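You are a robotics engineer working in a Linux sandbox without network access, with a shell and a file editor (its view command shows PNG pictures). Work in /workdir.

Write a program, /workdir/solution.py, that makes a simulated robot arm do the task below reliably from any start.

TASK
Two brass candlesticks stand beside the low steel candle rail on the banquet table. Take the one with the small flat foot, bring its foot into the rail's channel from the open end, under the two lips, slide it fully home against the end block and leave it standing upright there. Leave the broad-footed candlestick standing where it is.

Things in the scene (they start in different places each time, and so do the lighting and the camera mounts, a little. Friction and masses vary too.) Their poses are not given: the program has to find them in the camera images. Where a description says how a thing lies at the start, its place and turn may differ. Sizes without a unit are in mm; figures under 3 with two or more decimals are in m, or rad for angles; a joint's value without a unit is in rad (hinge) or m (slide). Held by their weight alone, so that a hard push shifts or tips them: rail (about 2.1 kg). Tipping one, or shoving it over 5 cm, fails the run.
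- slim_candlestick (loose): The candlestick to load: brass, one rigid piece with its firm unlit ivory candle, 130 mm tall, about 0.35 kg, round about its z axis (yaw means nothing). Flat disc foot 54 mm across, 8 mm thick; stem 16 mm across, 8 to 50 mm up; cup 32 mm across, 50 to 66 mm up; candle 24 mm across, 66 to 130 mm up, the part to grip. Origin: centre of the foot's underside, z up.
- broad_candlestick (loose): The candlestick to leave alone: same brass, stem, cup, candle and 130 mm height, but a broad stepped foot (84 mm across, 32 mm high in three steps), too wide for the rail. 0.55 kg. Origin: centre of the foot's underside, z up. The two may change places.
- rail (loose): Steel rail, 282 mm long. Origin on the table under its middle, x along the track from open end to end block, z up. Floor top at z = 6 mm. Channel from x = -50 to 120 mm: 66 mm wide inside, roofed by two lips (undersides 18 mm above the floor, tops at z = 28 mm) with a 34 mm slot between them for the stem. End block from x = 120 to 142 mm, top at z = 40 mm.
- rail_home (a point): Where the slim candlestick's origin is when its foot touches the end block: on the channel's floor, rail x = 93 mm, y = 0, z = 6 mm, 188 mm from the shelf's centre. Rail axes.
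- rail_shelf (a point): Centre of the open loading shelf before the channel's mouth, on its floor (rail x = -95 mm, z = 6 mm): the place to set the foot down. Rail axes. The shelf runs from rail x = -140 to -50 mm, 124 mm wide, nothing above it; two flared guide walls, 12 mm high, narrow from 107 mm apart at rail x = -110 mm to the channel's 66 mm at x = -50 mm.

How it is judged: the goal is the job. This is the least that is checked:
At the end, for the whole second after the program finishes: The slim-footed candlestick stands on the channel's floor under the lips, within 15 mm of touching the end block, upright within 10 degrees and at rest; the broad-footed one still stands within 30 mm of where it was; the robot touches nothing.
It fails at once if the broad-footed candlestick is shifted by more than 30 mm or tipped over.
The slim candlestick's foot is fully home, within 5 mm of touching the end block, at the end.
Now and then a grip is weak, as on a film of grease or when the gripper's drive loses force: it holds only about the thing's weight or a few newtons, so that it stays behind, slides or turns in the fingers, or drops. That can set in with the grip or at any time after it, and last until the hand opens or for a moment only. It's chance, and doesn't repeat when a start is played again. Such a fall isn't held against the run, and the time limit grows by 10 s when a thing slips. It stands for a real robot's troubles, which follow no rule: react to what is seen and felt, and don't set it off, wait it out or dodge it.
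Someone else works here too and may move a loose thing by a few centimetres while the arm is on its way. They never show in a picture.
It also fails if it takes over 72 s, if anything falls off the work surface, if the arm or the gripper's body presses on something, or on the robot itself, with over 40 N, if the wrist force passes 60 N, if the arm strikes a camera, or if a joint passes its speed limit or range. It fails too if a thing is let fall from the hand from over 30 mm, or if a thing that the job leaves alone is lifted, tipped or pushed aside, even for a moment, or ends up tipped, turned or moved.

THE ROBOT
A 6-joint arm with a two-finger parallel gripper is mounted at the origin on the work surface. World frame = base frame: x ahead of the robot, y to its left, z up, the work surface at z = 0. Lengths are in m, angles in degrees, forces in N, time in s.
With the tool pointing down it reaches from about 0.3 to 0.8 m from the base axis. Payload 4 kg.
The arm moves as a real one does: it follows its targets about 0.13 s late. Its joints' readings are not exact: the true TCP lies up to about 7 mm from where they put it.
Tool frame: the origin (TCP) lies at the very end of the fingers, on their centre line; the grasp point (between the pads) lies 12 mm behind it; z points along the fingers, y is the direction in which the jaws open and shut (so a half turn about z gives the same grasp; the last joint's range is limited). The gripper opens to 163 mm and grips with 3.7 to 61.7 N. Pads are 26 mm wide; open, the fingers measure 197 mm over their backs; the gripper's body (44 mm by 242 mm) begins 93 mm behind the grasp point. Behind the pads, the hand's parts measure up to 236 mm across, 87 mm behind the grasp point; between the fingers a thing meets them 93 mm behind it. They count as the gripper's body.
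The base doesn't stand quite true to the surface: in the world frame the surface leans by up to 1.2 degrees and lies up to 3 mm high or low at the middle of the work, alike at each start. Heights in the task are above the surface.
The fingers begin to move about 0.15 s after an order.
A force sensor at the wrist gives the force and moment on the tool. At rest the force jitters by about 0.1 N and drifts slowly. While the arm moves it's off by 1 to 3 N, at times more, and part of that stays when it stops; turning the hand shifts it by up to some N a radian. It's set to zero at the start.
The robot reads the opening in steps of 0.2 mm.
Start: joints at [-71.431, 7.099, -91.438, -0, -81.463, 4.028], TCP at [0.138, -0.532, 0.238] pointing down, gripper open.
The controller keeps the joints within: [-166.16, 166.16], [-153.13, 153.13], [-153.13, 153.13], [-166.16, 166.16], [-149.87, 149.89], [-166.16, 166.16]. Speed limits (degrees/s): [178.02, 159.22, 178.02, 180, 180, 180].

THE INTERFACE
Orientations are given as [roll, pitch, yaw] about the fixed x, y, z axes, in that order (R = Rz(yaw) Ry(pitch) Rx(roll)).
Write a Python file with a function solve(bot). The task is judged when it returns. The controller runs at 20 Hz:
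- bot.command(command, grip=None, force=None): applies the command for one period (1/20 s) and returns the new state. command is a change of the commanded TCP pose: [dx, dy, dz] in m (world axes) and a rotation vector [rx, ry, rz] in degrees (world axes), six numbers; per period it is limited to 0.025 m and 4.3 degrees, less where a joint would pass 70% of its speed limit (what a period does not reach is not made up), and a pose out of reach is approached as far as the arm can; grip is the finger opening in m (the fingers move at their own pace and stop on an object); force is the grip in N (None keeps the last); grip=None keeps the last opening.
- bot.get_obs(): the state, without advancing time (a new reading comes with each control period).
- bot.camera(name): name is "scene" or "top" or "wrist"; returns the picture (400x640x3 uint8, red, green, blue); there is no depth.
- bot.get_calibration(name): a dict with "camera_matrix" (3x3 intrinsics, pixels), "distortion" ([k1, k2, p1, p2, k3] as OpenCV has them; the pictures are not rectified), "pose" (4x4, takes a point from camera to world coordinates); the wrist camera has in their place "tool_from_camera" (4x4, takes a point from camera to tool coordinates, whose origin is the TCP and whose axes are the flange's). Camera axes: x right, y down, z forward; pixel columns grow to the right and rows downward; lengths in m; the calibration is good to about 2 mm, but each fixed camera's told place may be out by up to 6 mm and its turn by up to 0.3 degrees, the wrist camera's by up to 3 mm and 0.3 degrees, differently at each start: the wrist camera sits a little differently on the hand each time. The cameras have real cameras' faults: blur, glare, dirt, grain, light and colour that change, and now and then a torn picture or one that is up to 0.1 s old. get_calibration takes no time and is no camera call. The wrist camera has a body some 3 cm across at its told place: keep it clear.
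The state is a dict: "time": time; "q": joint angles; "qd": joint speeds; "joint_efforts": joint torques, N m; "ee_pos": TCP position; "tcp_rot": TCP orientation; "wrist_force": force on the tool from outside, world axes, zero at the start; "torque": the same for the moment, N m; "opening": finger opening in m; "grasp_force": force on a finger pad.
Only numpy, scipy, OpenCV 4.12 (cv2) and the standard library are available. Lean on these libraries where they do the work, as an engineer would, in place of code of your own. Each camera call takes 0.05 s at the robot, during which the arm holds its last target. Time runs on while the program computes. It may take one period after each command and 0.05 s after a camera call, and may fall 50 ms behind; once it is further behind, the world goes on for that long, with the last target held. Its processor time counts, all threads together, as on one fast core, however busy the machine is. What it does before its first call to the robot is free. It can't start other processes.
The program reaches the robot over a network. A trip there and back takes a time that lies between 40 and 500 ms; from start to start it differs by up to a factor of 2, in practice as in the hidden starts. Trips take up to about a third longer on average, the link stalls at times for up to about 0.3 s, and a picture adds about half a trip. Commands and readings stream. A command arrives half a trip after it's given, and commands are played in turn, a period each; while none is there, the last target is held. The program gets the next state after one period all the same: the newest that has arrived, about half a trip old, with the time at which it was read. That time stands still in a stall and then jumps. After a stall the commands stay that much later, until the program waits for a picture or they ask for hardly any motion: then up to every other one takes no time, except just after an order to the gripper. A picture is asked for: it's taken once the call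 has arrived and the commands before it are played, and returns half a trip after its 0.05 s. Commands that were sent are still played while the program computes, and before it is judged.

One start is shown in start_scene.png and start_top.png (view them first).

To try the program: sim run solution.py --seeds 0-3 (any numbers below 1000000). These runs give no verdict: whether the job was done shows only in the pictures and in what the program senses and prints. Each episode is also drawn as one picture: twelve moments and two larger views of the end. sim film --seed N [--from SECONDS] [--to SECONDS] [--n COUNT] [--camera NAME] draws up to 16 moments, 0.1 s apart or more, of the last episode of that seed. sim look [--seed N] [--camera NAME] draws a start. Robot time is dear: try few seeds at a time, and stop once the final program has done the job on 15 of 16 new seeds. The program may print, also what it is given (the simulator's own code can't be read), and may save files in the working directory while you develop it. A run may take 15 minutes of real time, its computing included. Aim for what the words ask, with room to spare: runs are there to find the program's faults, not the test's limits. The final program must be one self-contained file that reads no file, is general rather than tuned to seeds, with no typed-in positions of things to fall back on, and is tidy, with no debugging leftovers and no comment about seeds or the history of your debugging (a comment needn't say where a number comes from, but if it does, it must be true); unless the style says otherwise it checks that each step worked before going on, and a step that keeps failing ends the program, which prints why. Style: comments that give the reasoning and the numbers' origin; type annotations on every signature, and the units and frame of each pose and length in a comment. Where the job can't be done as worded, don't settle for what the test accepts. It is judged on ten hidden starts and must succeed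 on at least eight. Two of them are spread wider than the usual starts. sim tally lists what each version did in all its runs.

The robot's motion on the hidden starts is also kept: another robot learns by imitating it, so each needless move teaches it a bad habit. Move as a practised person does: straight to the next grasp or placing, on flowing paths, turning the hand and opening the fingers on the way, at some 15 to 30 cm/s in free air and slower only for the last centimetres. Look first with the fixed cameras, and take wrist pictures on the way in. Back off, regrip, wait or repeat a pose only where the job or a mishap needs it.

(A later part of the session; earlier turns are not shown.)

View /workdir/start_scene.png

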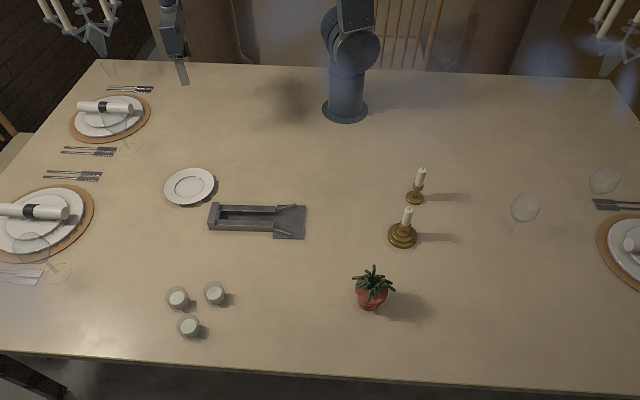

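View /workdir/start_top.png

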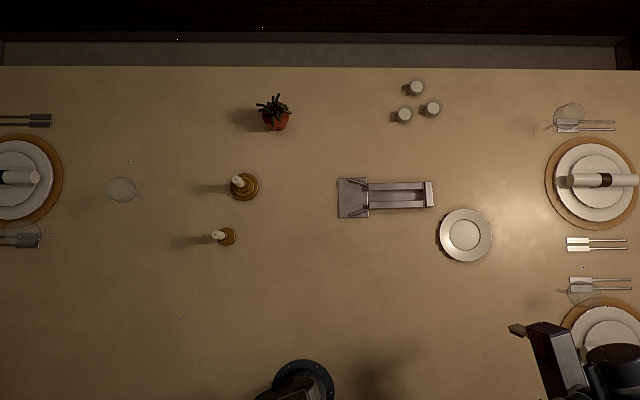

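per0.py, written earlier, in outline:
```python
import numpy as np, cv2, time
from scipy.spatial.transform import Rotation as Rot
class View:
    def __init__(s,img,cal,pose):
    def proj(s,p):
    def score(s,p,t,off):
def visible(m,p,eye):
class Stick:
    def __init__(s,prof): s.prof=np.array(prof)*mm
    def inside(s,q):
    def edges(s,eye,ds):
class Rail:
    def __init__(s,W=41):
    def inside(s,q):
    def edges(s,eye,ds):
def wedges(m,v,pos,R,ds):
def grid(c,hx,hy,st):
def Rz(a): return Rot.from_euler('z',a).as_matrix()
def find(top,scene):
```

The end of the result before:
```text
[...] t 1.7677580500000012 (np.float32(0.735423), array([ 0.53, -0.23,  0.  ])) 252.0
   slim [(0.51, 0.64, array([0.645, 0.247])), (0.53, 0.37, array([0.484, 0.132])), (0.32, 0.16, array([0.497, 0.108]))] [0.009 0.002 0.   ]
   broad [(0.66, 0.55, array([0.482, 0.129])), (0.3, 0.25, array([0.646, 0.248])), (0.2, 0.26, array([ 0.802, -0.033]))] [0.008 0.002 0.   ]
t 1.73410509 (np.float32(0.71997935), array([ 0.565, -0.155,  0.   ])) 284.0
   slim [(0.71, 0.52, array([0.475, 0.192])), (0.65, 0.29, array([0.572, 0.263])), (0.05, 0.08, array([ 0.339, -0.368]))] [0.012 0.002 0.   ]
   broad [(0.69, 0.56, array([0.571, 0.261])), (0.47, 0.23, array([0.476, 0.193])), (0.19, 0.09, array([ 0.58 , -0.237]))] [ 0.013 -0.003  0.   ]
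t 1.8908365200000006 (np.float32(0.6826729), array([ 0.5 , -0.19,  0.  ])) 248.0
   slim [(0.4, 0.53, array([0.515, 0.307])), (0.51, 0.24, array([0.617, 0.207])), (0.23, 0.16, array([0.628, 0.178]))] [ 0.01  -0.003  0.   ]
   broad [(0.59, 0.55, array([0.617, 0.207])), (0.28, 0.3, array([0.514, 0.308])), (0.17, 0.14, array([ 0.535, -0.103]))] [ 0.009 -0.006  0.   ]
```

```bash
cd /workdir; sed '/^if __name__/,$d' per0.py > ex1.py; cat >> ex1.py <<'E'
import pickle
def solve(bot):
    log=[];pics=[]
    cal={n:bot.get_calibration(n) for n in('top','scene','wrist')}
    im={n:bot.camera(n) for n in('top','scene')}
    o=find(*[View(im[n],cal[n],cal[n]['pose']) for n in('top','scene')])
    b=o['broad'][0][1][0][1]; s=[c[1][0][1] for c in o['slim'] if np.linalg.norm(c[1][0][1]-b)>.06][0]
    _,r,a=o['rail']; a=a-2*np.pi
    ob=bot.get_obs(); st={'p':np.array(ob['ee_pos']),'R':Rot.from_euler('xyz',ob['tcp_rot'],degrees=True)}
    def step(p,R,g=None):
        ob=bot.command(np.r_[p-st['p'],(R*st['R'].inv()).as_rotvec(degrees=True)],grip=g); st['p']=p;st['R']=R; log.append((p,ob)); return ob
    def go(p,yaw,g=None,v=.25):
        p=np.array(p,float);p0=st['p'];R0=st['R'];w=(Rot.from_euler('xyz',[np.pi,0,yaw])*R0.inv()).as_rotvec()
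        n=int(max(np.linalg.norm(p-p0)/v*1.5,.6)*20)
        for u in np.arange(1,n+1)/n:
            u=3*u*u-2*u**3; step(p0+(p-p0)*u,Rot.from_rotvec(w*u)*R0,g)
        for i in range(6): step(st['p'],st['R'])
    def pic(n='wrist'):
        i=bot.camera(n); pics.append((n,i,bot.get_obs()))
    ex=np.array([np.cos(a),np.sin(a),0])
    go(s+[0,0,.18],a,.07); pic()
    go(r-.095*ex+[0,0,.18],a); pic()
    go(r-.095*ex+[0,0,.10],a,.024); pic(); pic('scene');pic('top')
    go(r+.03*ex+[0,0,.10],a); pic()
    go(r-.11*ex+[0,0,.03],a,0.0); pic()
    f0=log[-1][1]['wrist_force'][2]
    for i in range(150):
        ob=step(st['p']-[0,0,.00025],st['R'])
        if ob['wrist_force'][2]-f0>3: break
    for i in range(10): step(st['p'],st['R'])
    pic()
    go(st['p']+[0,0,.03],a)
    pickle.dump(dict(cal=cal,im=im,log=log,pics=pics,s=s,b=b,r=r,a=a),open(f'/workdir/data/e_{time.time_ns()}.pk','wb'))
E
sim run ex1.py --seeds 1-3
```

```text
seed 1: ran (25.36 s, 0.62 s of it while the program computed)
  peaks (forces smoothed over 0.04 s; joint_speed as a share of its limit): {'wrist_N': 51.54, 'joint_speed': 0.22}
seed 2: ran (24.96 s, 0.61 s of it while the program computed)
  peaks (forces smoothed over 0.04 s; joint_speed as a share of its limit): {'wrist_N': 27.68, 'joint_speed': 0.27}; upsets: ['slim_candlestick was moved 19 mm at 5.8 s']
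seed 3: ran (25.09 s, 0.62 s of it while the program computed)
  peaks (forces smoothed over 0.04 s; joint_speed as a share of its limit): {'wrist_N': 52.41, 'joint_speed': 0.23}; upsets: ['slim_candlestick was moved 25 mm at 5.3 s']
seed 1 drawn, picture: /workdir/pics/film_15_1.png
seed 2 drawn, picture: /workdir/pics/film_15_2.png
seed 3 drawn, picture: /workdir/pics/film_15_3.png
3 run
```

View /workdir/pics/film_15_1.png

```bash
cd /workdir; cat > v2.py <<'E'
import pickle,glob,cv2,numpy as np
np.set_printoptions(precision=2,suppress=True,linewidth=200)
D=[pickle.load(open(f,'rb')) for f in sorted(glob.glob('data/e_*.pk'))]
cv2.imwrite('m.png',np.vstack([np.hstack([d['pics'][k][1][...,::-1] for d in D]) for k in (0,1,2,5)]))
d=D[0]
for i,(p,o) in enumerate(d['log']):
    if i%4==0 or i>len(d['log'])-45: print(i,round(o['time'],3),p*1e3,(o['ee_pos']-p)*1e3,o['wrist_force'],o['torque'],round(o['opening'],4))
for d in D:
  for n,i,o in d['pics']: print(n,o['time'],o['ee_pos']*1e3,o['tcp_rot'],o['q'])
E
python3 v2.py
```

View /workdir/m.png

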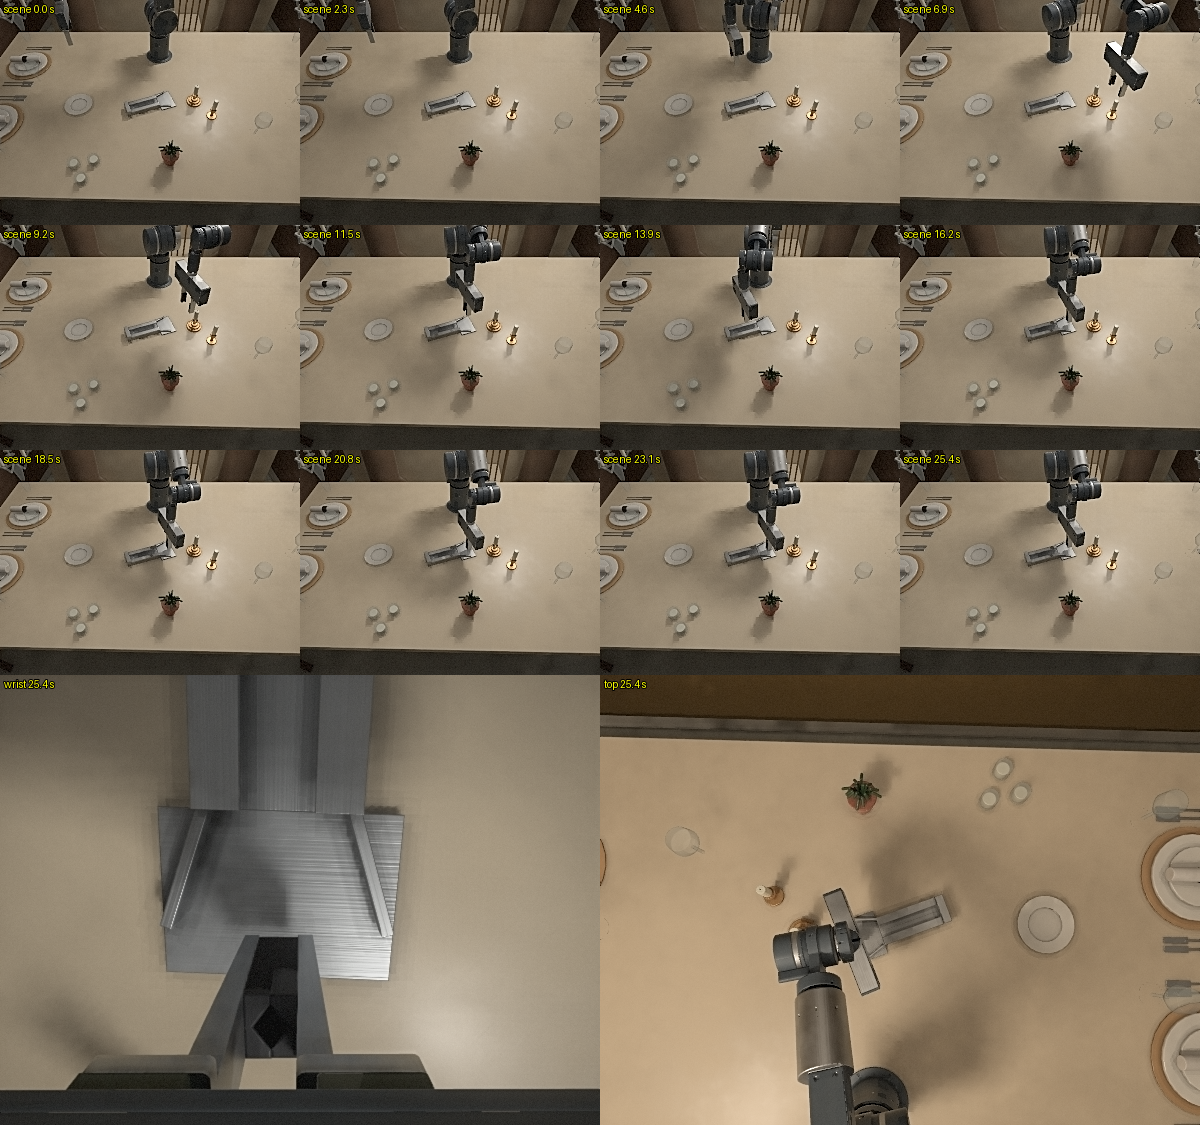

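```text
0 1.392 [ 138.08 -531.65  237.65] [-0.13 -0.23  0.02] [-0.08 -0.05 -0.02] [ 0.   -0.01 -0.  ] 0.1633
4 1.558 [ 141.1  -526.27  237.2 ] [-3.15 -5.61  0.47] [ 0.02  0.04 -0.14] [ 0.02 -0.01 -0.01] 0.1633
8 1.783 [ 147.86 -514.23  236.18] [ -9.91 -17.64   1.52] [ 0.09  0.11 -0.34] [-0.01 -0.   -0.01] 0.1618
12 1.983 [ 158.01 -496.18  234.66] [-17.41 -30.28   2.89] [-0.72  0.05 -0.35] [-0.01 -0.   -0.01] 0.1274
16 2.192 [ 171.18 -472.74  232.69] [-22.59 -40.43   4.23] [-0.24  0.47  0.18] [-0.02  0.01 -0.01] 0.0865
20 2.392 [ 187.02 -444.54  230.32] [-27.75 -50.11   5.11] [-1.1  -0.07  0.07] [-0.    0.01 -0.  ] 0.0702
24 2.592 [ 205.17 -412.23  227.6 ] [-33.48 -60.52   6.12] [-0.05 -0.06  0.41] [-0.01  0.01 -0.  ] 0.07
28 2.767 [ 225.28 -376.43  224.59] [-40.19 -72.36   6.89] [-0.23  1.31 -1.74] [0.   0.01 0.02] 0.07
32 2.958 [ 247.   -337.78  221.34] [-45.54 -81.84   7.92] [-0.47 -1.08  0.38] [-0.01  0.01  0.01] 0.07
36 3.192 [ 269.96 -296.91  217.9 ] [-45.46 -81.85   7.84] [-0.53 -0.8   0.07] [ 0.01 -0.01  0.01] 0.07
40 3.375 [ 293.81 -254.46  214.33] [-49.16 -89.63   8.54] [-0.93 -0.91  1.45] [0.02 0.02 0.01] 0.07
44 3.592 [ 318.19 -211.05  210.67] [-48.32 -89.39   8.53] [ 0.12 -0.59  0.58] [-0.    0.01  0.  ] 0.07
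48 3.792 [ 342.76 -167.33  206.99] [-49.02 -90.64   8.68] [-0.92  0.12  0.46] [-0.01  0.01 -0.  ] 0.07
52 3.975 [ 367.14 -123.92  203.34] [-51.66 -93.87   9.01] [ 0.22  0.87 -0.02] [0.   0.01 0.01] 0.07
56 4.183 [390.99 -81.47 199.77] [-50.49 -90.52   9.34] [-3.    0.53  0.54] [0.   0.01 0.02] 0.07
60 4.4 [413.95 -40.6  196.33] [-49.31 -83.78   6.98] [-1.65 -0.45 -0.68] [ 0.    0.03 -0.01] 0.07
64 4.583 [435.67  -1.95 193.08] [-49.25 -83.65   6.93] [-0.39 -0.21 -0.07] [ 0.02 -0.    0.01] 0.07
68 4.733 [455.78  33.85 190.07] [-52.07 -88.62   7.42] [ 1.54 -0.98  1.86] [-0.01  0.    0.01] 0.07
72 5.0 [473.93  66.16 187.35] [-41.36 -69.38   5.78] [-0.47  0.26 -2.85] [ 0.08 -0.05 -0.01] 0.07
76 5.192 [489.77  94.36 184.98] [-46.04 -77.89   6.54] [-0.   -1.18 -1.43] [-0.05  0.04  0.  ] 0.07
80 5.392 [502.94 117.8  183.  ] [-40.13 -68.85   6.61] [-0.67  1.72 -0.78] [ 0.02 -0.01  0.01] 0.07
84 5.55 [513.09 135.85 181.48] [-36.8  -62.46   5.52] [-1.1   0.23  0.25] [0.01 0.01 0.01] 0.07
88 5.792 [519.85 147.89 180.47] [-25.54 -42.53   4.01] [ 0.29  0.51 -0.52] [-0.    0.01  0.01] 0.07
92 5.983 [522.87 153.27 180.02] [-15.85 -27.36   3.09] [ 0.26  0.05 -0.25] [ 0.02 -0.02  0.02] 0.07
96 6.175 [523.  153.5 180. ] [ -7.03 -12.75   1.64] [0.17 0.43 0.31] [ 0.01 -0.03 -0.  ] 0.07
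100 6.875 [523.53 152.76 180.  ] [-0.35  0.12  0.86] [-0.3  -0.52  0.06] [-0.02 -0.    0.  ] 0.07
104 7.092 [534.85 136.98 180.  ] [-11.39  16.     1.13] [-0.33 -0.36 -0.07] [ 0.   -0.01  0.02] 0.07
108 7.3 [557.06 106.02 180.  ] [-32.45  46.51   0.94] [-0.4   0.31  0.47] [0.06 0.02 0.  ] 0.07
112 7.5 [585.03  67.01 180.  ] [-47.56  67.79   1.25] [ 0.42  0.44 -0.25] [0.01 0.04 0.  ] 0.07
116 7.7 [613.65  27.11 180.  ] [-52.86  74.39   0.82] [-0.18  0.58 -0.53] [0. 0. 0.] 0.07
120 7.858 [637.78  -6.54 180.  ] [-54.96  77.2    0.69] [-1.83 -1.54  0.29] [-0.06 -0.04  0.  ] 0.07
124 8.092 [652.3  -26.78 180.  ] [-41.14  57.18   0.61] [-0.61  0.39  2.39] [ 0.01 -0.01 -0.  ] 0.07
128 8.292 [654.36 -29.65 180.  ] [-18.13  25.35   0.17] [-1.05  0.01 -0.26] [-0.02 -0.02  0.01] 0.07
132 8.45 [654.36 -29.65 180.  ] [-4.89  6.47 -0.4 ] [ 1.52 -1.83 -0.54] [-0.03 -0.04  0.01] 0.07
136 9.108 [654.36 -29.65 159.26] [-0.22 -0.58 20.79] [-0.14 -0.21 -0.16] [-0.    0.01 -0.  ] 0.07
140 9.367 [654.36 -29.65 120.74] [ 0.26 -0.58 59.55] [-0.51  0.03  0.28] [ 0.    0.05 -0.  ] 0.0697
144 9.533 [654.36 -29.65 100.  ] [ 3.24 -0.53 65.46] [ 0.84 -0.68  0.36] [ 0.01 -0.01 -0.  ] 0.0438
148 9.75 [654.36 -29.65 100.  ] [-1.14 -0.58 22.3 ] [ 0.41 -1.1  -1.17] [0.01 0.04 0.01] 0.0243
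152 11.258 [652.48 -35.43 100.  ] [2.04 5.23 0.86] [ 0.05 -0.31  0.02] [-0.    0.01 -0.  ] 0.0241
156 11.492 [640.76 -71.5  100.  ] [13.75 41.29  0.86] [-0.1  -0.28 -0.08] [ 0.01 -0.01  0.01] 0.0241
160 11.675 [ 625.74 -117.71  100.  ] [25.83 80.24 -0.96] [-0.45  0.31 -1.05] [ 0.06 -0.02  0.01] 0.0241
164 11.883 [ 616.22 -147.02  100.  ] [24.32 74.83  0.17] [ 0.45 -0.98  0.5 ] [ 0.02 -0.01  0.01] 0.0241
168 12.092 [ 615.73 -148.53  100.  ] [ 9.45 28.92  1.04] [-0.92  0.39 -0.05] [-0.03  0.02  0.01] 0.0241
172 12.75 [ 616.12 -147.34   99.38] [-0.3  -2.08  1.56] [ 0.21 -0.13  0.01] [ 0.    0.01 -0.01] 0.0241
176 12.95 [ 623.89 -123.42   86.8 ] [ -8.07 -26.    14.14] [ 0.24 -0.29  0.05] [-0.01 -0.01  0.01] 0.0241
180 13.083 [637.36 -81.96  65.  ] [-21.13 -67.11  35.93] [-0.03 -0.68 -0.11] [-0.05  0.02  0.  ] 0.0241
184 13.342 [650.83 -40.5   43.2 ] [-24.63 -79.76  43.75] [ 0.17 -0.53 -1.09] [-0.03  0.01  0.01] 0.0007
188 13.542 [658.61 -16.57  30.62] [-24.45 -66.33  32.75] [-0.71  0.12 -0.58] [-0.03  0.   -0.01] 0.0005
192 13.708 [658.99 -15.38  30.  ] [-13.43 -33.72  16.11] [-0.8  -0.62 -0.59] [ 0.04 -0.01  0.02] 0.0005
196 14.308 [658.99 -15.38  29.75] [-0.45 -0.49  0.2 ] [ 0.08 -0.21 -0.21] [-0.01  0.02  0.02] 0.0005
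200 14.525 [658.99 -15.38  28.75] [-0.11 -0.48  1.52] [-0.28 -0.17 -0.37] [ 0.01  0.01 -0.01] 0.0005
204 14.767 [658.99 -15.38  27.75] [ 0.3  -0.46  2.95] [-0.01 -0.   -0.11] [ 0.01 -0.   -0.02] 0.0005
208 14.967 [658.99 -15.38  26.75] [ 0.78 -0.44  3.95] [-0.29 -0.2  -0.01] [ 0.   -0.01  0.  ] 0.0005
212 15.158 [658.99 -15.38  25.75] [ 1.28 -0.43  4.95] [-0.38  0.15  0.04] [-0.    0.    0.02] 0.0005
216 15.342 [658.99 -15.38  24.75] [ 1.25 -0.43  4.61] [-0.12  0.17  0.27] [-0.    0.    0.01] 0.0005
220 15.567 [658.99 -15.38  23.75] [ 1.15 -0.43  3.81] [-0.16  0.29  0.58] [-0.01  0.01 -0.01] 0.0005
224 15.742 [658.99 -15.38  22.75] [ 1.26 -0.43  4.01] [0.05 0.08 0.52] [ 0.01  0.03 -0.01] 0.0005
228 15.975 [658.99 -15.38  21.75] [ 0.36 -0.46  3.09] [ 0.1  -0.03  0.2 ] [-0.    0.01  0.01] 0.0005
232 16.175 [658.99 -15.38  20.75] [ 0.26 -0.46  3.  ] [-0.29 -0.02  0.29] [-0.    0.02  0.01] 0.0005
236 16.358 [658.99 -15.38  19.75] [ 0.2  -0.46  3.04] [ 0.18 -0.13  0.37] [-0.01  0.01  0.02] 0.0005
240 16.55 [658.99 -15.38  18.75] [ 0.15 -0.33  3.03] [ 0.29 -0.35  0.12] [-0.    0.02  0.01] 0.0005
244 16.758 [658.99 -15.38  17.75] [ 0.14 -0.34  2.98] [-0.26 -0.45  0.23] [-0.02  0.    0.01] 0.0005
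248 16.967 [658.99 -15.38  16.75] [ 0.14 -0.34  2.94] [ 0.19 -0.46  0.08] [-0.01  0.    0.  ] 0.0005
252 17.15 [658.99 -15.38  15.75] [ 0.11 -0.34  3.08] [-0.25 -0.14 -0.08] [-0.01 -0.    0.  ] 0.0005
256 17.358 [658.99 -15.38  14.75] [ 0.17 -0.33  3.23] [-0.19  0.11  0.11] [-0.01  0.01  0.  ] 0.0005
260 17.542 [658.99 -15.38  13.75] [ 0.13 -0.34  3.26] [ 0.14 -0.09 -0.06] [ 0.01 -0.01  0.02] 0.0005
264 17.75 [658.99 -15.38  12.75] [ 0.14 -0.34  3.23] [-0.2  -0.31 -0.46] [-0.01 -0.01 -0.01] 0.0005
268 17.95 [658.99 -15.38  11.75] [ 0.14 -0.34  3.23] [-0.19 -0.28  0.01] [-0.    0.01  0.  ] 0.0005
272 18.125 [658.99 -15.38  10.75] [ 0.14 -0.34  3.35] [-0.   -0.07  0.24] [0.01 0.01 0.  ] 0.0005
276 18.367 [658.99 -15.38   9.75] [ 0.14 -0.33  3.15] [ 0.14 -0.11  0.59] [-0.    0.01  0.01] 0.0005
280 18.567 [658.99 -15.38   8.75] [ 0.14 -0.33  3.15] [-0.02  0.27  0.04] [-0.   -0.    0.01] 0.0005
284 18.708 [658.99 -15.38   7.75] [ 0.14 -0.33  3.44] [0.04 0.06 0.35] [-0.02  0.01 -0.  ] 0.0005
288 18.958 [658.99 -15.38   6.75] [ 0.14 -0.33  3.19] [0.1  0.34 0.18] [0.   0.02 0.01] 0.0005
292 19.158 [658.99 -15.38   5.75] [ 0.14 -0.33  3.19] [-0.21  0.21  0.18] [ 0.01 -0.01 -0.  ] 0.0005
296 19.333 [658.99 -15.38   4.75] [ 0.11 -0.33  3.37] [-0.03  0.01  0.08] [ 0.    0.02 -0.01] 0.0005
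300 19.558 [658.99 -15.38   3.75] [ 0.17 -0.33  3.48] [ 0.08  0.03 -0.19] [-0.01 -0.    0.01] 0.0005
304 19.733 [658.99 -15.38   2.75] [ 0.13 -0.33  3.55] [-0.19 -0.2   0.23] [-0.02  0.01  0.  ] 0.0005
308 19.958 [658.99 -15.38   1.75] [ 0.13 -0.33  3.43] [ 0.07  0.17 -0.22] [ 0.01  0.01 -0.02] 0.0005
312 20.15 [658.99 -15.38   0.75] [ 0.14 -0.33  3.48] [ 0.06 -0.15 -0.28] [-0.   -0.    0.02] 0.0005
316 20.367 [658.99 -15.38  -0.25] [ 0.14 -0.33  3.39] [-0.31 -0.19 -0.24] [ 0.   -0.01  0.01] 0.0005
320 20.542 [658.99 -15.38  -1.25] [ 0.14 -0.33  3.52] [ 0.09 -0.18 -0.38] [-0.01  0.01  0.  ] 0.0005
324 20.767 [658.99 -15.38  -2.25] [ 0.14 -0.33  3.39] [ 0.16 -0.06  0.02] [ 0.01 -0.01  0.  ] 0.0005
325 20.817 [658.99 -15.38  -2.5 ] [ 0.13 -0.33  3.39] [-0.26 -0.01  0.08] [-0.01  0.01  0.01] 0.0005
326 20.875 [658.99 -15.38  -2.75] [ 0.14 -0.33  3.36] [-0.06 -0.31 -0.  ] [-0.01 -0.01  0.01] 0.0005
327 20.9 [658.99 -15.38  -3.  ] [ 0.13 -0.33  3.48] [-0.3  -0.61  0.12] [0. 0. 0.] 0.0005
328 20.942 [658.99 -15.38  -3.25] [ 0.13 -0.33  3.52] [-0.19 -0.35 -0.02] [-0.   -0.01  0.  ] 0.0005
329 21.0 [658.99 -15.38  -3.5 ] [ 0.14 -0.33  3.48] [ 0.04 -0.08  0.13] [-0.02 -0.    0.01] 0.0005
330 21.05 [658.99 -15.38  -3.75] [ 0.14 -0.33  3.48] [-0.02  0.24  0.28] [ 0.01 -0.   -0.01] 0.0005
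331 21.083 [658.99 -15.38  -4.  ] [ 0.14 -0.33  3.56] [0.16 0.22 0.03] [ 0.01 -0.01 -0.01] 0.0005
332 21.133 [658.99 -15.38  -4.25] [ 0.14 -0.33  3.56] [-0.15 -0.16  0.02] [-0.01  0.   -0.  ] 0.0005
333 21.217 [658.99 -15.38  -4.5 ] [ 0.15 -0.46  3.42] [-0.4   0.36  0.1 ] [-0.01 -0.01 -0.  ] 0.0005
334 21.242 [658.99 -15.38  -4.75] [ 0.15 -0.46  3.54] [-0.33  0.3  -0.02] [-0.01 -0.02 -0.01] 0.0005
335 21.292 [658.99 -15.38  -5.  ] [ 0.15 -0.46  3.54] [-0.01  0.17  0.09] [-0.01  0.   -0.  ] 0.0005
336 21.358 [658.99 -15.38  -5.25] [ 0.15 -0.46  3.46] [-0.26  0.06  0.27] [-0.01  0.01 -0.  ] 0.0005
337 21.425 [658.99 -15.38  -5.5 ] [ 0.15 -0.46  3.37] [0.   0.   0.06] [-0.02  0.    0.  ] 0.0005
338 21.475 [658.99 -15.38  -5.75] [ 0.16 -0.46  3.39] [-0.28 -0.04  1.65] [-0.01  0.09  0.  ] 0.0005
339 21.517 [658.99 -15.38  -6.  ] [ 0.16 -0.47  3.56] [-0.92  0.06  6.24] [0.02 0.29 0.  ] 0.0005
340 21.567 [658.99 -15.38  -6.  ] [ 0.16 -0.46  3.55] [-1.1   0.19  7.78] [ 0.03  0.37 -0.02] 0.0005
341 21.608 [658.99 -15.38  -6.  ] [ 0.17 -0.46  3.54] [-2.    0.24  8.58] [ 0.01  0.53 -0.01] 0.0005
342 21.675 [658.99 -15.38  -6.  ] [ 0.17 -0.46  3.51] [-2.44  0.32 11.7 ] [ 0.06  0.67 -0.01] 0.0005
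343 21.725 [658.99 -15.38  -6.  ] [ 0.17 -0.47  3.48] [-2.8   0.51 14.41] [ 0.07  0.79 -0.02] 0.0005
344 21.758 [658.99 -15.38  -6.  ] [ 0.18 -0.47  3.47] [-3.67  1.06 16.29] [0.18 1.03 0.  ] 0.0005
345 21.808 [658.99 -15.38  -6.  ] [ 0.18 -0.48  3.45] [-4.21  1.8  18.11] [ 0.33  1.13 -0.01] 0.0005
346 21.842 [658.99 -15.38  -6.  ] [ 0.18 -0.48  3.44] [-4.27  1.69 19.73] [ 0.36  1.22 -0.03] 0.0005
347 21.892 [658.99 -15.38  -6.  ] [ 0.18 -0.48  3.42] [-4.72  1.96 22.37] [ 0.4   1.32 -0.03] 0.0005
348 21.958 [658.99 -15.38  -6.  ] [ 0.18 -0.48  3.4 ] [-6.05  2.05 25.55] [ 0.44  1.63 -0.01] 0.0005
349 22.025 [658.99 -15.38  -6.  ] [ 0.18 -0.48  3.39] [-6.43  2.08 26.97] [ 0.47  1.71 -0.01] 0.0005
350 22.475 [658.99 -15.38  -5.41] [ 0.19 -0.48  2.8 ] [-6.31  2.13 26.98] [ 0.43  1.71 -0.02] 0.0005
351 22.55 [658.99 -15.38  -3.78] [ 0.19 -0.48  1.17] [-6.27  2.05 26.81] [ 0.45  1.7  -0.03] 0.0005
352 22.617 [658.99 -15.38  -1.31] [ 0.18 -0.48 -1.3 ] [-6.24  2.08 26.95] [ 0.43  1.7  -0.02] 0.0005
353 22.667 [658.99 -15.38   1.78] [ 0.18 -0.48 -4.39] [-6.33  2.25 26.93] [ 0.47  1.7  -0.03] 0.0005
354 22.717 [658.99 -15.38   5.28] [ 0.18 -0.48 -7.9 ] [-6.19  2.25 26.77] [ 0.44  1.71 -0.03] 0.0005
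355 22.775 [658.99 -15.38   9.  ] [  0.18  -0.48 -11.61] [-6.28  1.97 27.02] [ 0.45  1.72 -0.03] 0.0005
356 22.825 [658.99 -15.38  12.72] [  0.18  -0.48 -15.32] [-6.13  2.15 26.84] [ 0.46  1.71 -0.01] 0.0005
357 22.875 [658.99 -15.38  16.22] [  0.18  -0.48 -18.83] [-6.41  2.25 26.85] [ 0.44  1.72 -0.01] 0.0005
358 22.908 [658.99 -15.38  19.31] [  0.18  -0.48 -21.92] [-6.29  2.01 26.02] [ 0.45  1.67 -0.02] 0.0005
359 22.958 [658.99 -15.38  21.78] [  0.18  -0.48 -24.29] [-4.34  1.52 14.13] [ 0.29  1.07 -0.02] 0.0005
360 23.0 [658.99 -15.38  23.41] [  0.16  -0.48 -25.74] [-0.61  0.12  1.05] [0.1  0.09 0.  ] 0.0005
361 23.05 [658.99 -15.38  24.  ] [ -0.2   -0.5  -25.51] [-0.14 -0.2  -0.77] [ 0.01 -0.04 -0.01] 0.0005
362 23.092 [658.99 -15.38  24.  ] [ -1.15  -0.54 -24.06] [-0.07 -0.08 -0.65] [-0.01  0.01 -0.  ] 0.0005
363 23.15 [658.99 -15.38  24.  ] [ -2.19  -0.58 -20.63] [-0.39 -0.69  0.46] [0.01 0.01 0.01] 0.0005
364 23.2 [658.99 -15.38  24.  ] [ -2.58  -0.59 -16.78] [ 0.32 -0.21 -0.26] [-0.01  0.   -0.02] 0.0005
365 23.258 [658.99 -15.38  24.  ] [ -2.4   -0.59 -11.7 ] [ 0.01 -0.44 -1.02] [-0.01  0.02  0.01] 0.0005
366 23.308 [658.99 -15.38  24.  ] [-1.64 -0.56 -7.28] [ 0.12 -0.16  0.5 ] [-0.01  0.02  0.01] 0.0005
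367 23.358 [658.99 -15.38  24.  ] [-0.66 -0.53 -3.41] [0.31 0.51 0.62] [-0.02 -0.02 -0.02] 0.0005
wrist 6.825 [523.17 152.88 180.85] [-179.97   -0.07 -108.02] [ 20.4    8.21 -96.85  -0.08 -74.96 128.43]
wrist 8.9583 [654.14 -30.23 180.05] [ 179.94   -0.13 -107.99] [  0.79  25.36 -76.2   -0.11 -78.55 108.8 ]
wrist 10.275 [654.83 -30.2  101.19] [-179.96   -0.09 -107.98] [  0.79  28.79 -80.83  -0.11 -70.37 108.8 ]
scene 10.7667 [654.52 -30.2  100.86] [-179.99   -0.1  -107.98] [  0.79  28.79 -80.87  -0.11 -70.37 108.8 ]
top 11.1667 [654.51 -30.2  100.86] [-179.99   -0.1  -107.99] [  0.79  28.79 -80.87  -0.11 -70.37 108.81]
wrist 12.6833 [ 615.82 -149.42  100.94] [-179.99   -0.1  -108.03] [-10.09  25.53 -85.24  -0.11 -69.23  97.97]
wrist 14.2667 [658.54 -15.87  29.95] [ 179.92   -0.13 -107.99] [  2.03  33.82 -82.49  -0.11 -63.81 110.07]
wrist 22.425 [659.18 -15.86  -2.61] [ 179.99   -0.11 -107.98] [  2.03  36.27 -83.05  -0.11 -60.73 110.07]
wrist 7.3167 [523.54 227.83 180.85] [-179.99   -0.09  -84.01] [ 27.45  12.21 -92.34  -0.09 -75.48 111.48]
wrist 9.875 [430.42 -50.74 181.01] [-179.96   -0.09  -83.97] [  -1.54   -9.73 -114.6    -0.09  -75.08   82.45]
wrist 11.3 [429.56 -51.11 100.22] [179.91  -0.09 -83.98] [  -1.58   -4.84 -119.86   -0.11  -65.05   82.45]
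scene 11.75 [429.69 -51.11 100.39] [179.95  -0.1  -83.99] [  -1.58   -4.86 -119.86   -0.11  -65.04   82.45]
top 12.2583 [430.17 -51.12 100.79] [180.   -0.1 -84. ] [  -1.58   -4.86 -119.81   -0.11  -65.04   82.46]
wrist 13.7583 [ 443.45 -175.74  100.93] [-179.97   -0.12  -84.02] [ -16.9     2.11 -112.95   -0.11  -64.86   67.17]
wrist 15.5667 [428.67 -36.08  30.91] [-179.99   -0.1   -83.99] [   0.41    1.03 -123.12   -0.11  -55.83   84.47]
wrist 22.5667 [428.68 -36.06   3.08] [179.96  -0.09 -83.99] [   0.42    4.18 -123.71   -0.12  -52.14   84.48]
wrist 7.7833 [543.57 290.86 180.96] [-179.99   -0.09  -68.01] [ 31.79  19.2  -83.94  -0.09 -76.86  99.82]
wrist 10.2583 [429.83  37.96 180.85] [-179.99   -0.09  -67.96] [  10.25  -10.02 -114.87   -0.09  -75.12   78.23]
wrist 11.6917 [429.38  37.53 100.53] [179.96  -0.09 -67.98] [  10.21   -5.17 -120.13   -0.1   -65.07   78.23]
scene 12.1917 [429.51  37.49 100.72] [179.98  -0.1  -67.98] [  10.21   -5.2  -120.13   -0.12  -65.06   78.24]
top 12.6333 [429.55  37.49 100.81] [180.    -0.11 -67.99] [  10.21   -5.21 -120.13   -0.12  -65.06   78.25]
wrist 14.1333 [475.87 -78.62 100.14] [179.96  -0.1  -68.02] [  -4.71    3.05 -112.07   -0.12  -64.86   63.35]
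wrist 15.7833 [423.96  51.56  30.98] [-179.99   -0.1   -67.98] [  12.2     0.53 -123.62   -0.12  -55.82   80.25]
wrist 22.8333 [423.99  51.41   2.51] [179.96  -0.09 -68.  ] [  12.18    3.77 -124.23   -0.12  -52.02   80.26]
```

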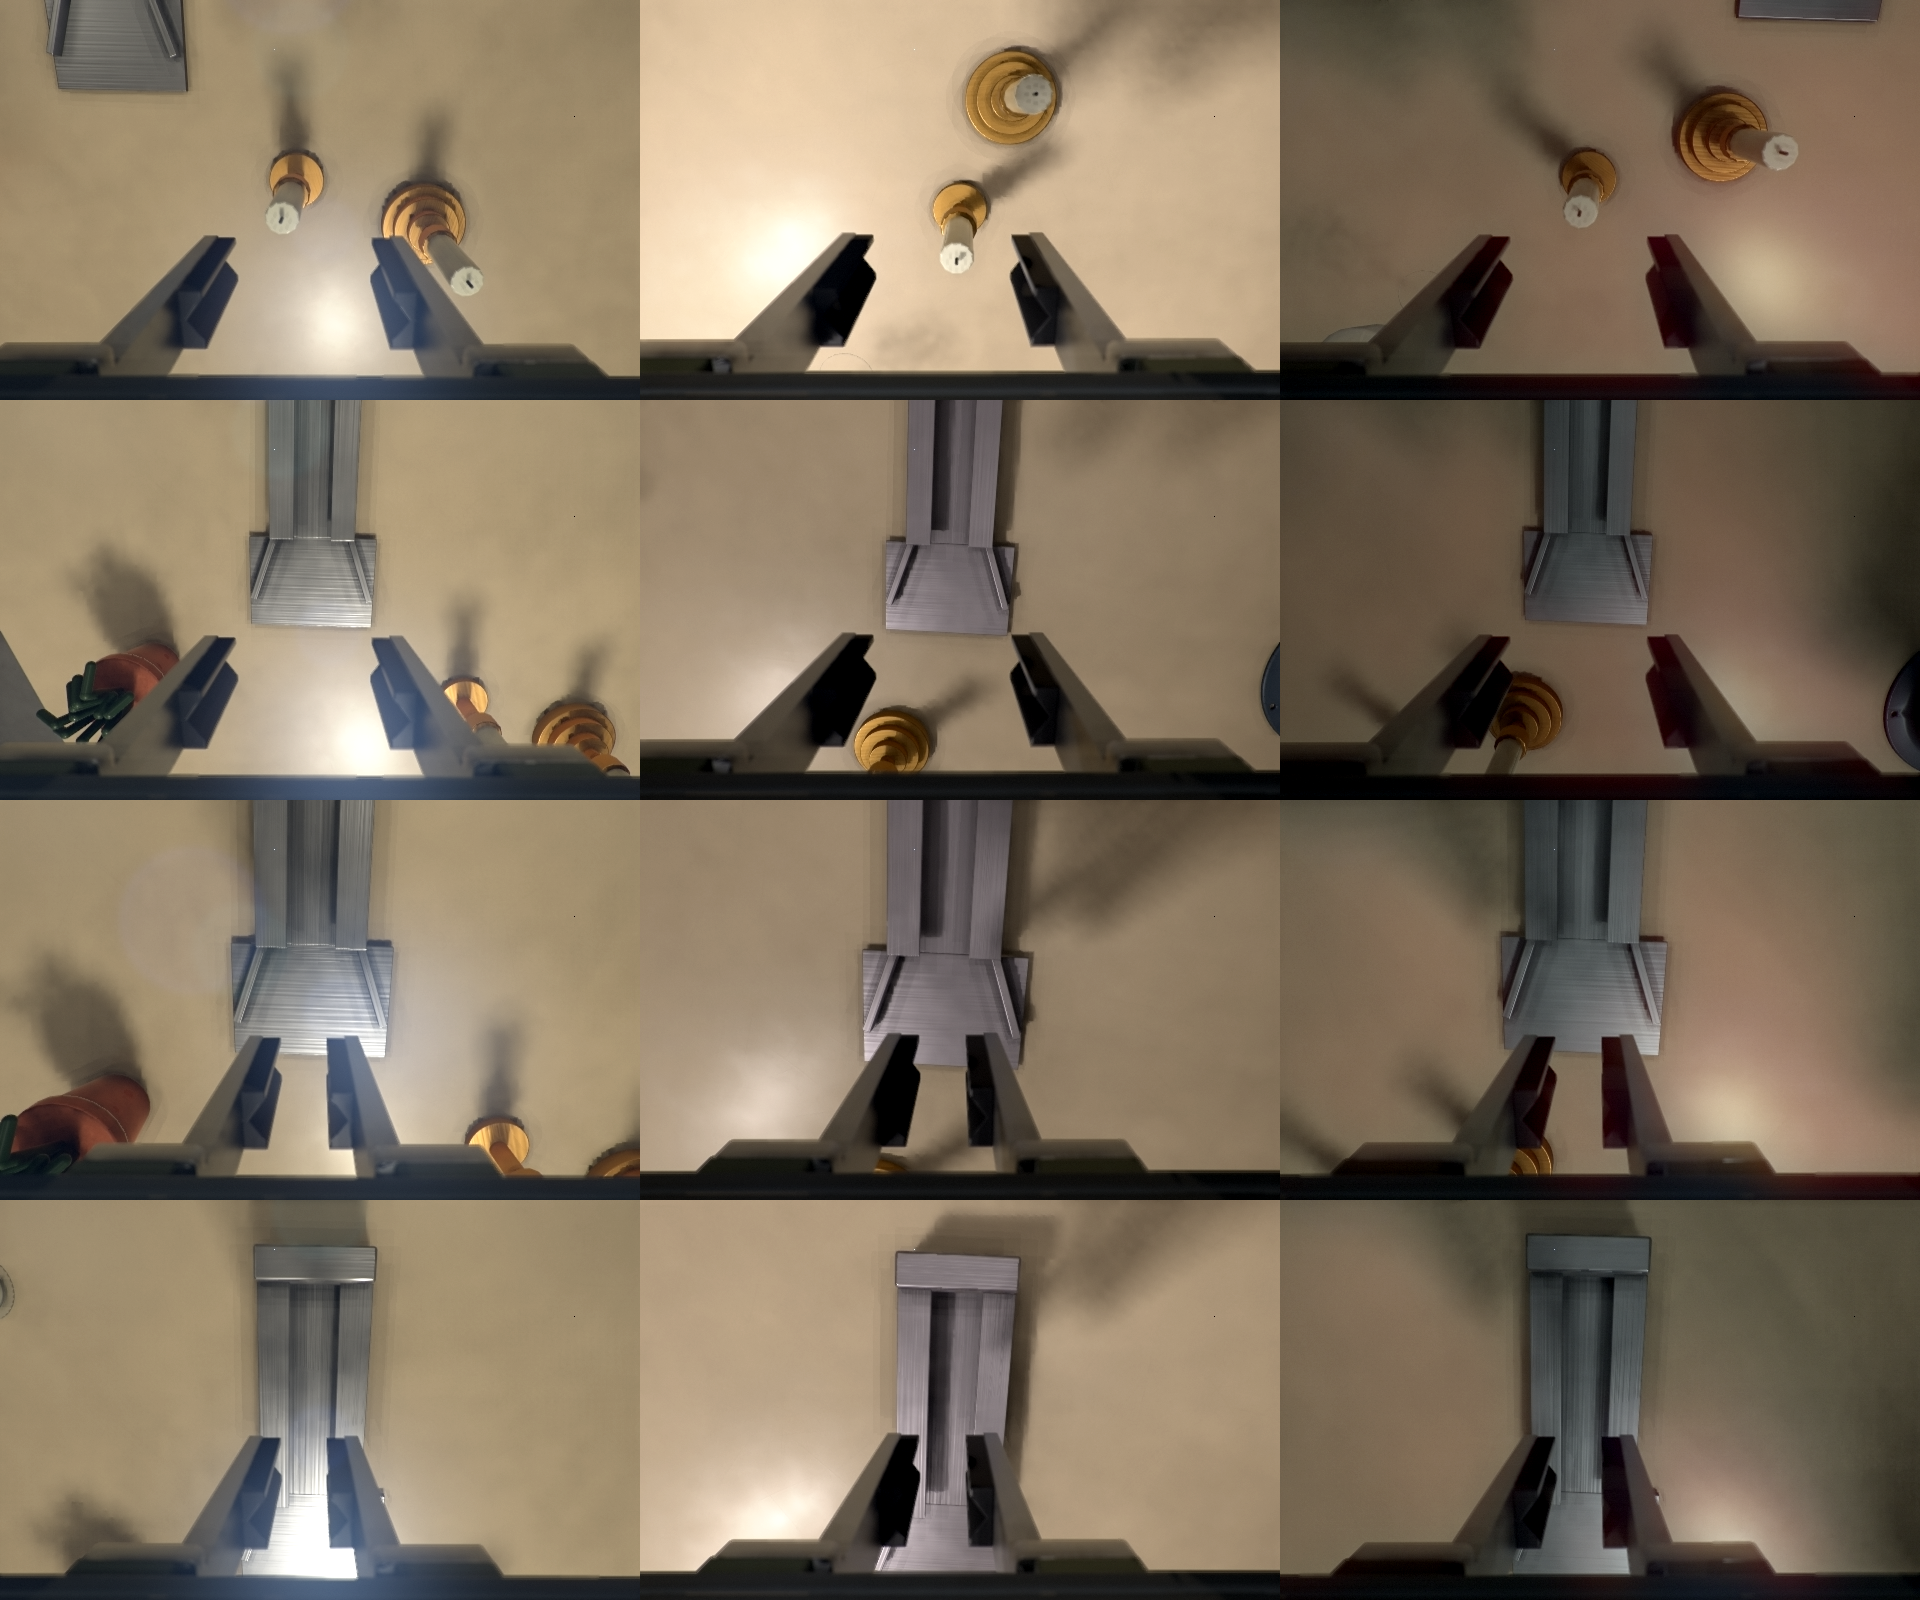

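```bash
cd /workdir; cat > v3.py <<'E'
import pickle,glob,cv2,numpy as np
from per0 import *
np.set_printoptions(precision=2,suppress=True,linewidth=200)
D=[pickle.load(open(f,'rb')) for f in sorted(glob.glob('data/e_*.pk'))]
def wv(d,k):
    n,i,o=d['pics'][k]; T=np.eye(4);T[:3,:3]=Rot.from_euler('xyz',o['tcp_rot'],degrees=True).as_matrix();T[:3,3]=o['ee_pos']
    return View(i,d['cal']['wrist'],T@d['cal']['wrist']['tool_from_camera'])
if __name__=='__main__':
    g=lambda i,c,z: cv2.resize((255*(i[c[2]:c[3],c[0]:c[1],::-1]/255.)**.7).astype(np.uint8),None,fx=z,fy=z,interpolation=cv2.INTER_CUBIC)
    a=g(D[0]['pics'][6][1],(160,480,80,380),3); b=g(D[0]['pics'][0][1],(170,490,100,400),3)
    c=g(D[1]['pics'][0][1],(260,500,30,255),4); e=g(D[0]['pics'][5][1],(170,490,30,330),3)
    cv2.imwrite('m.png',np.vstack([np.hstack([a,b]),np.hstack([c,e])]))
E
python3 v3.py
```

View /workdir/m.png

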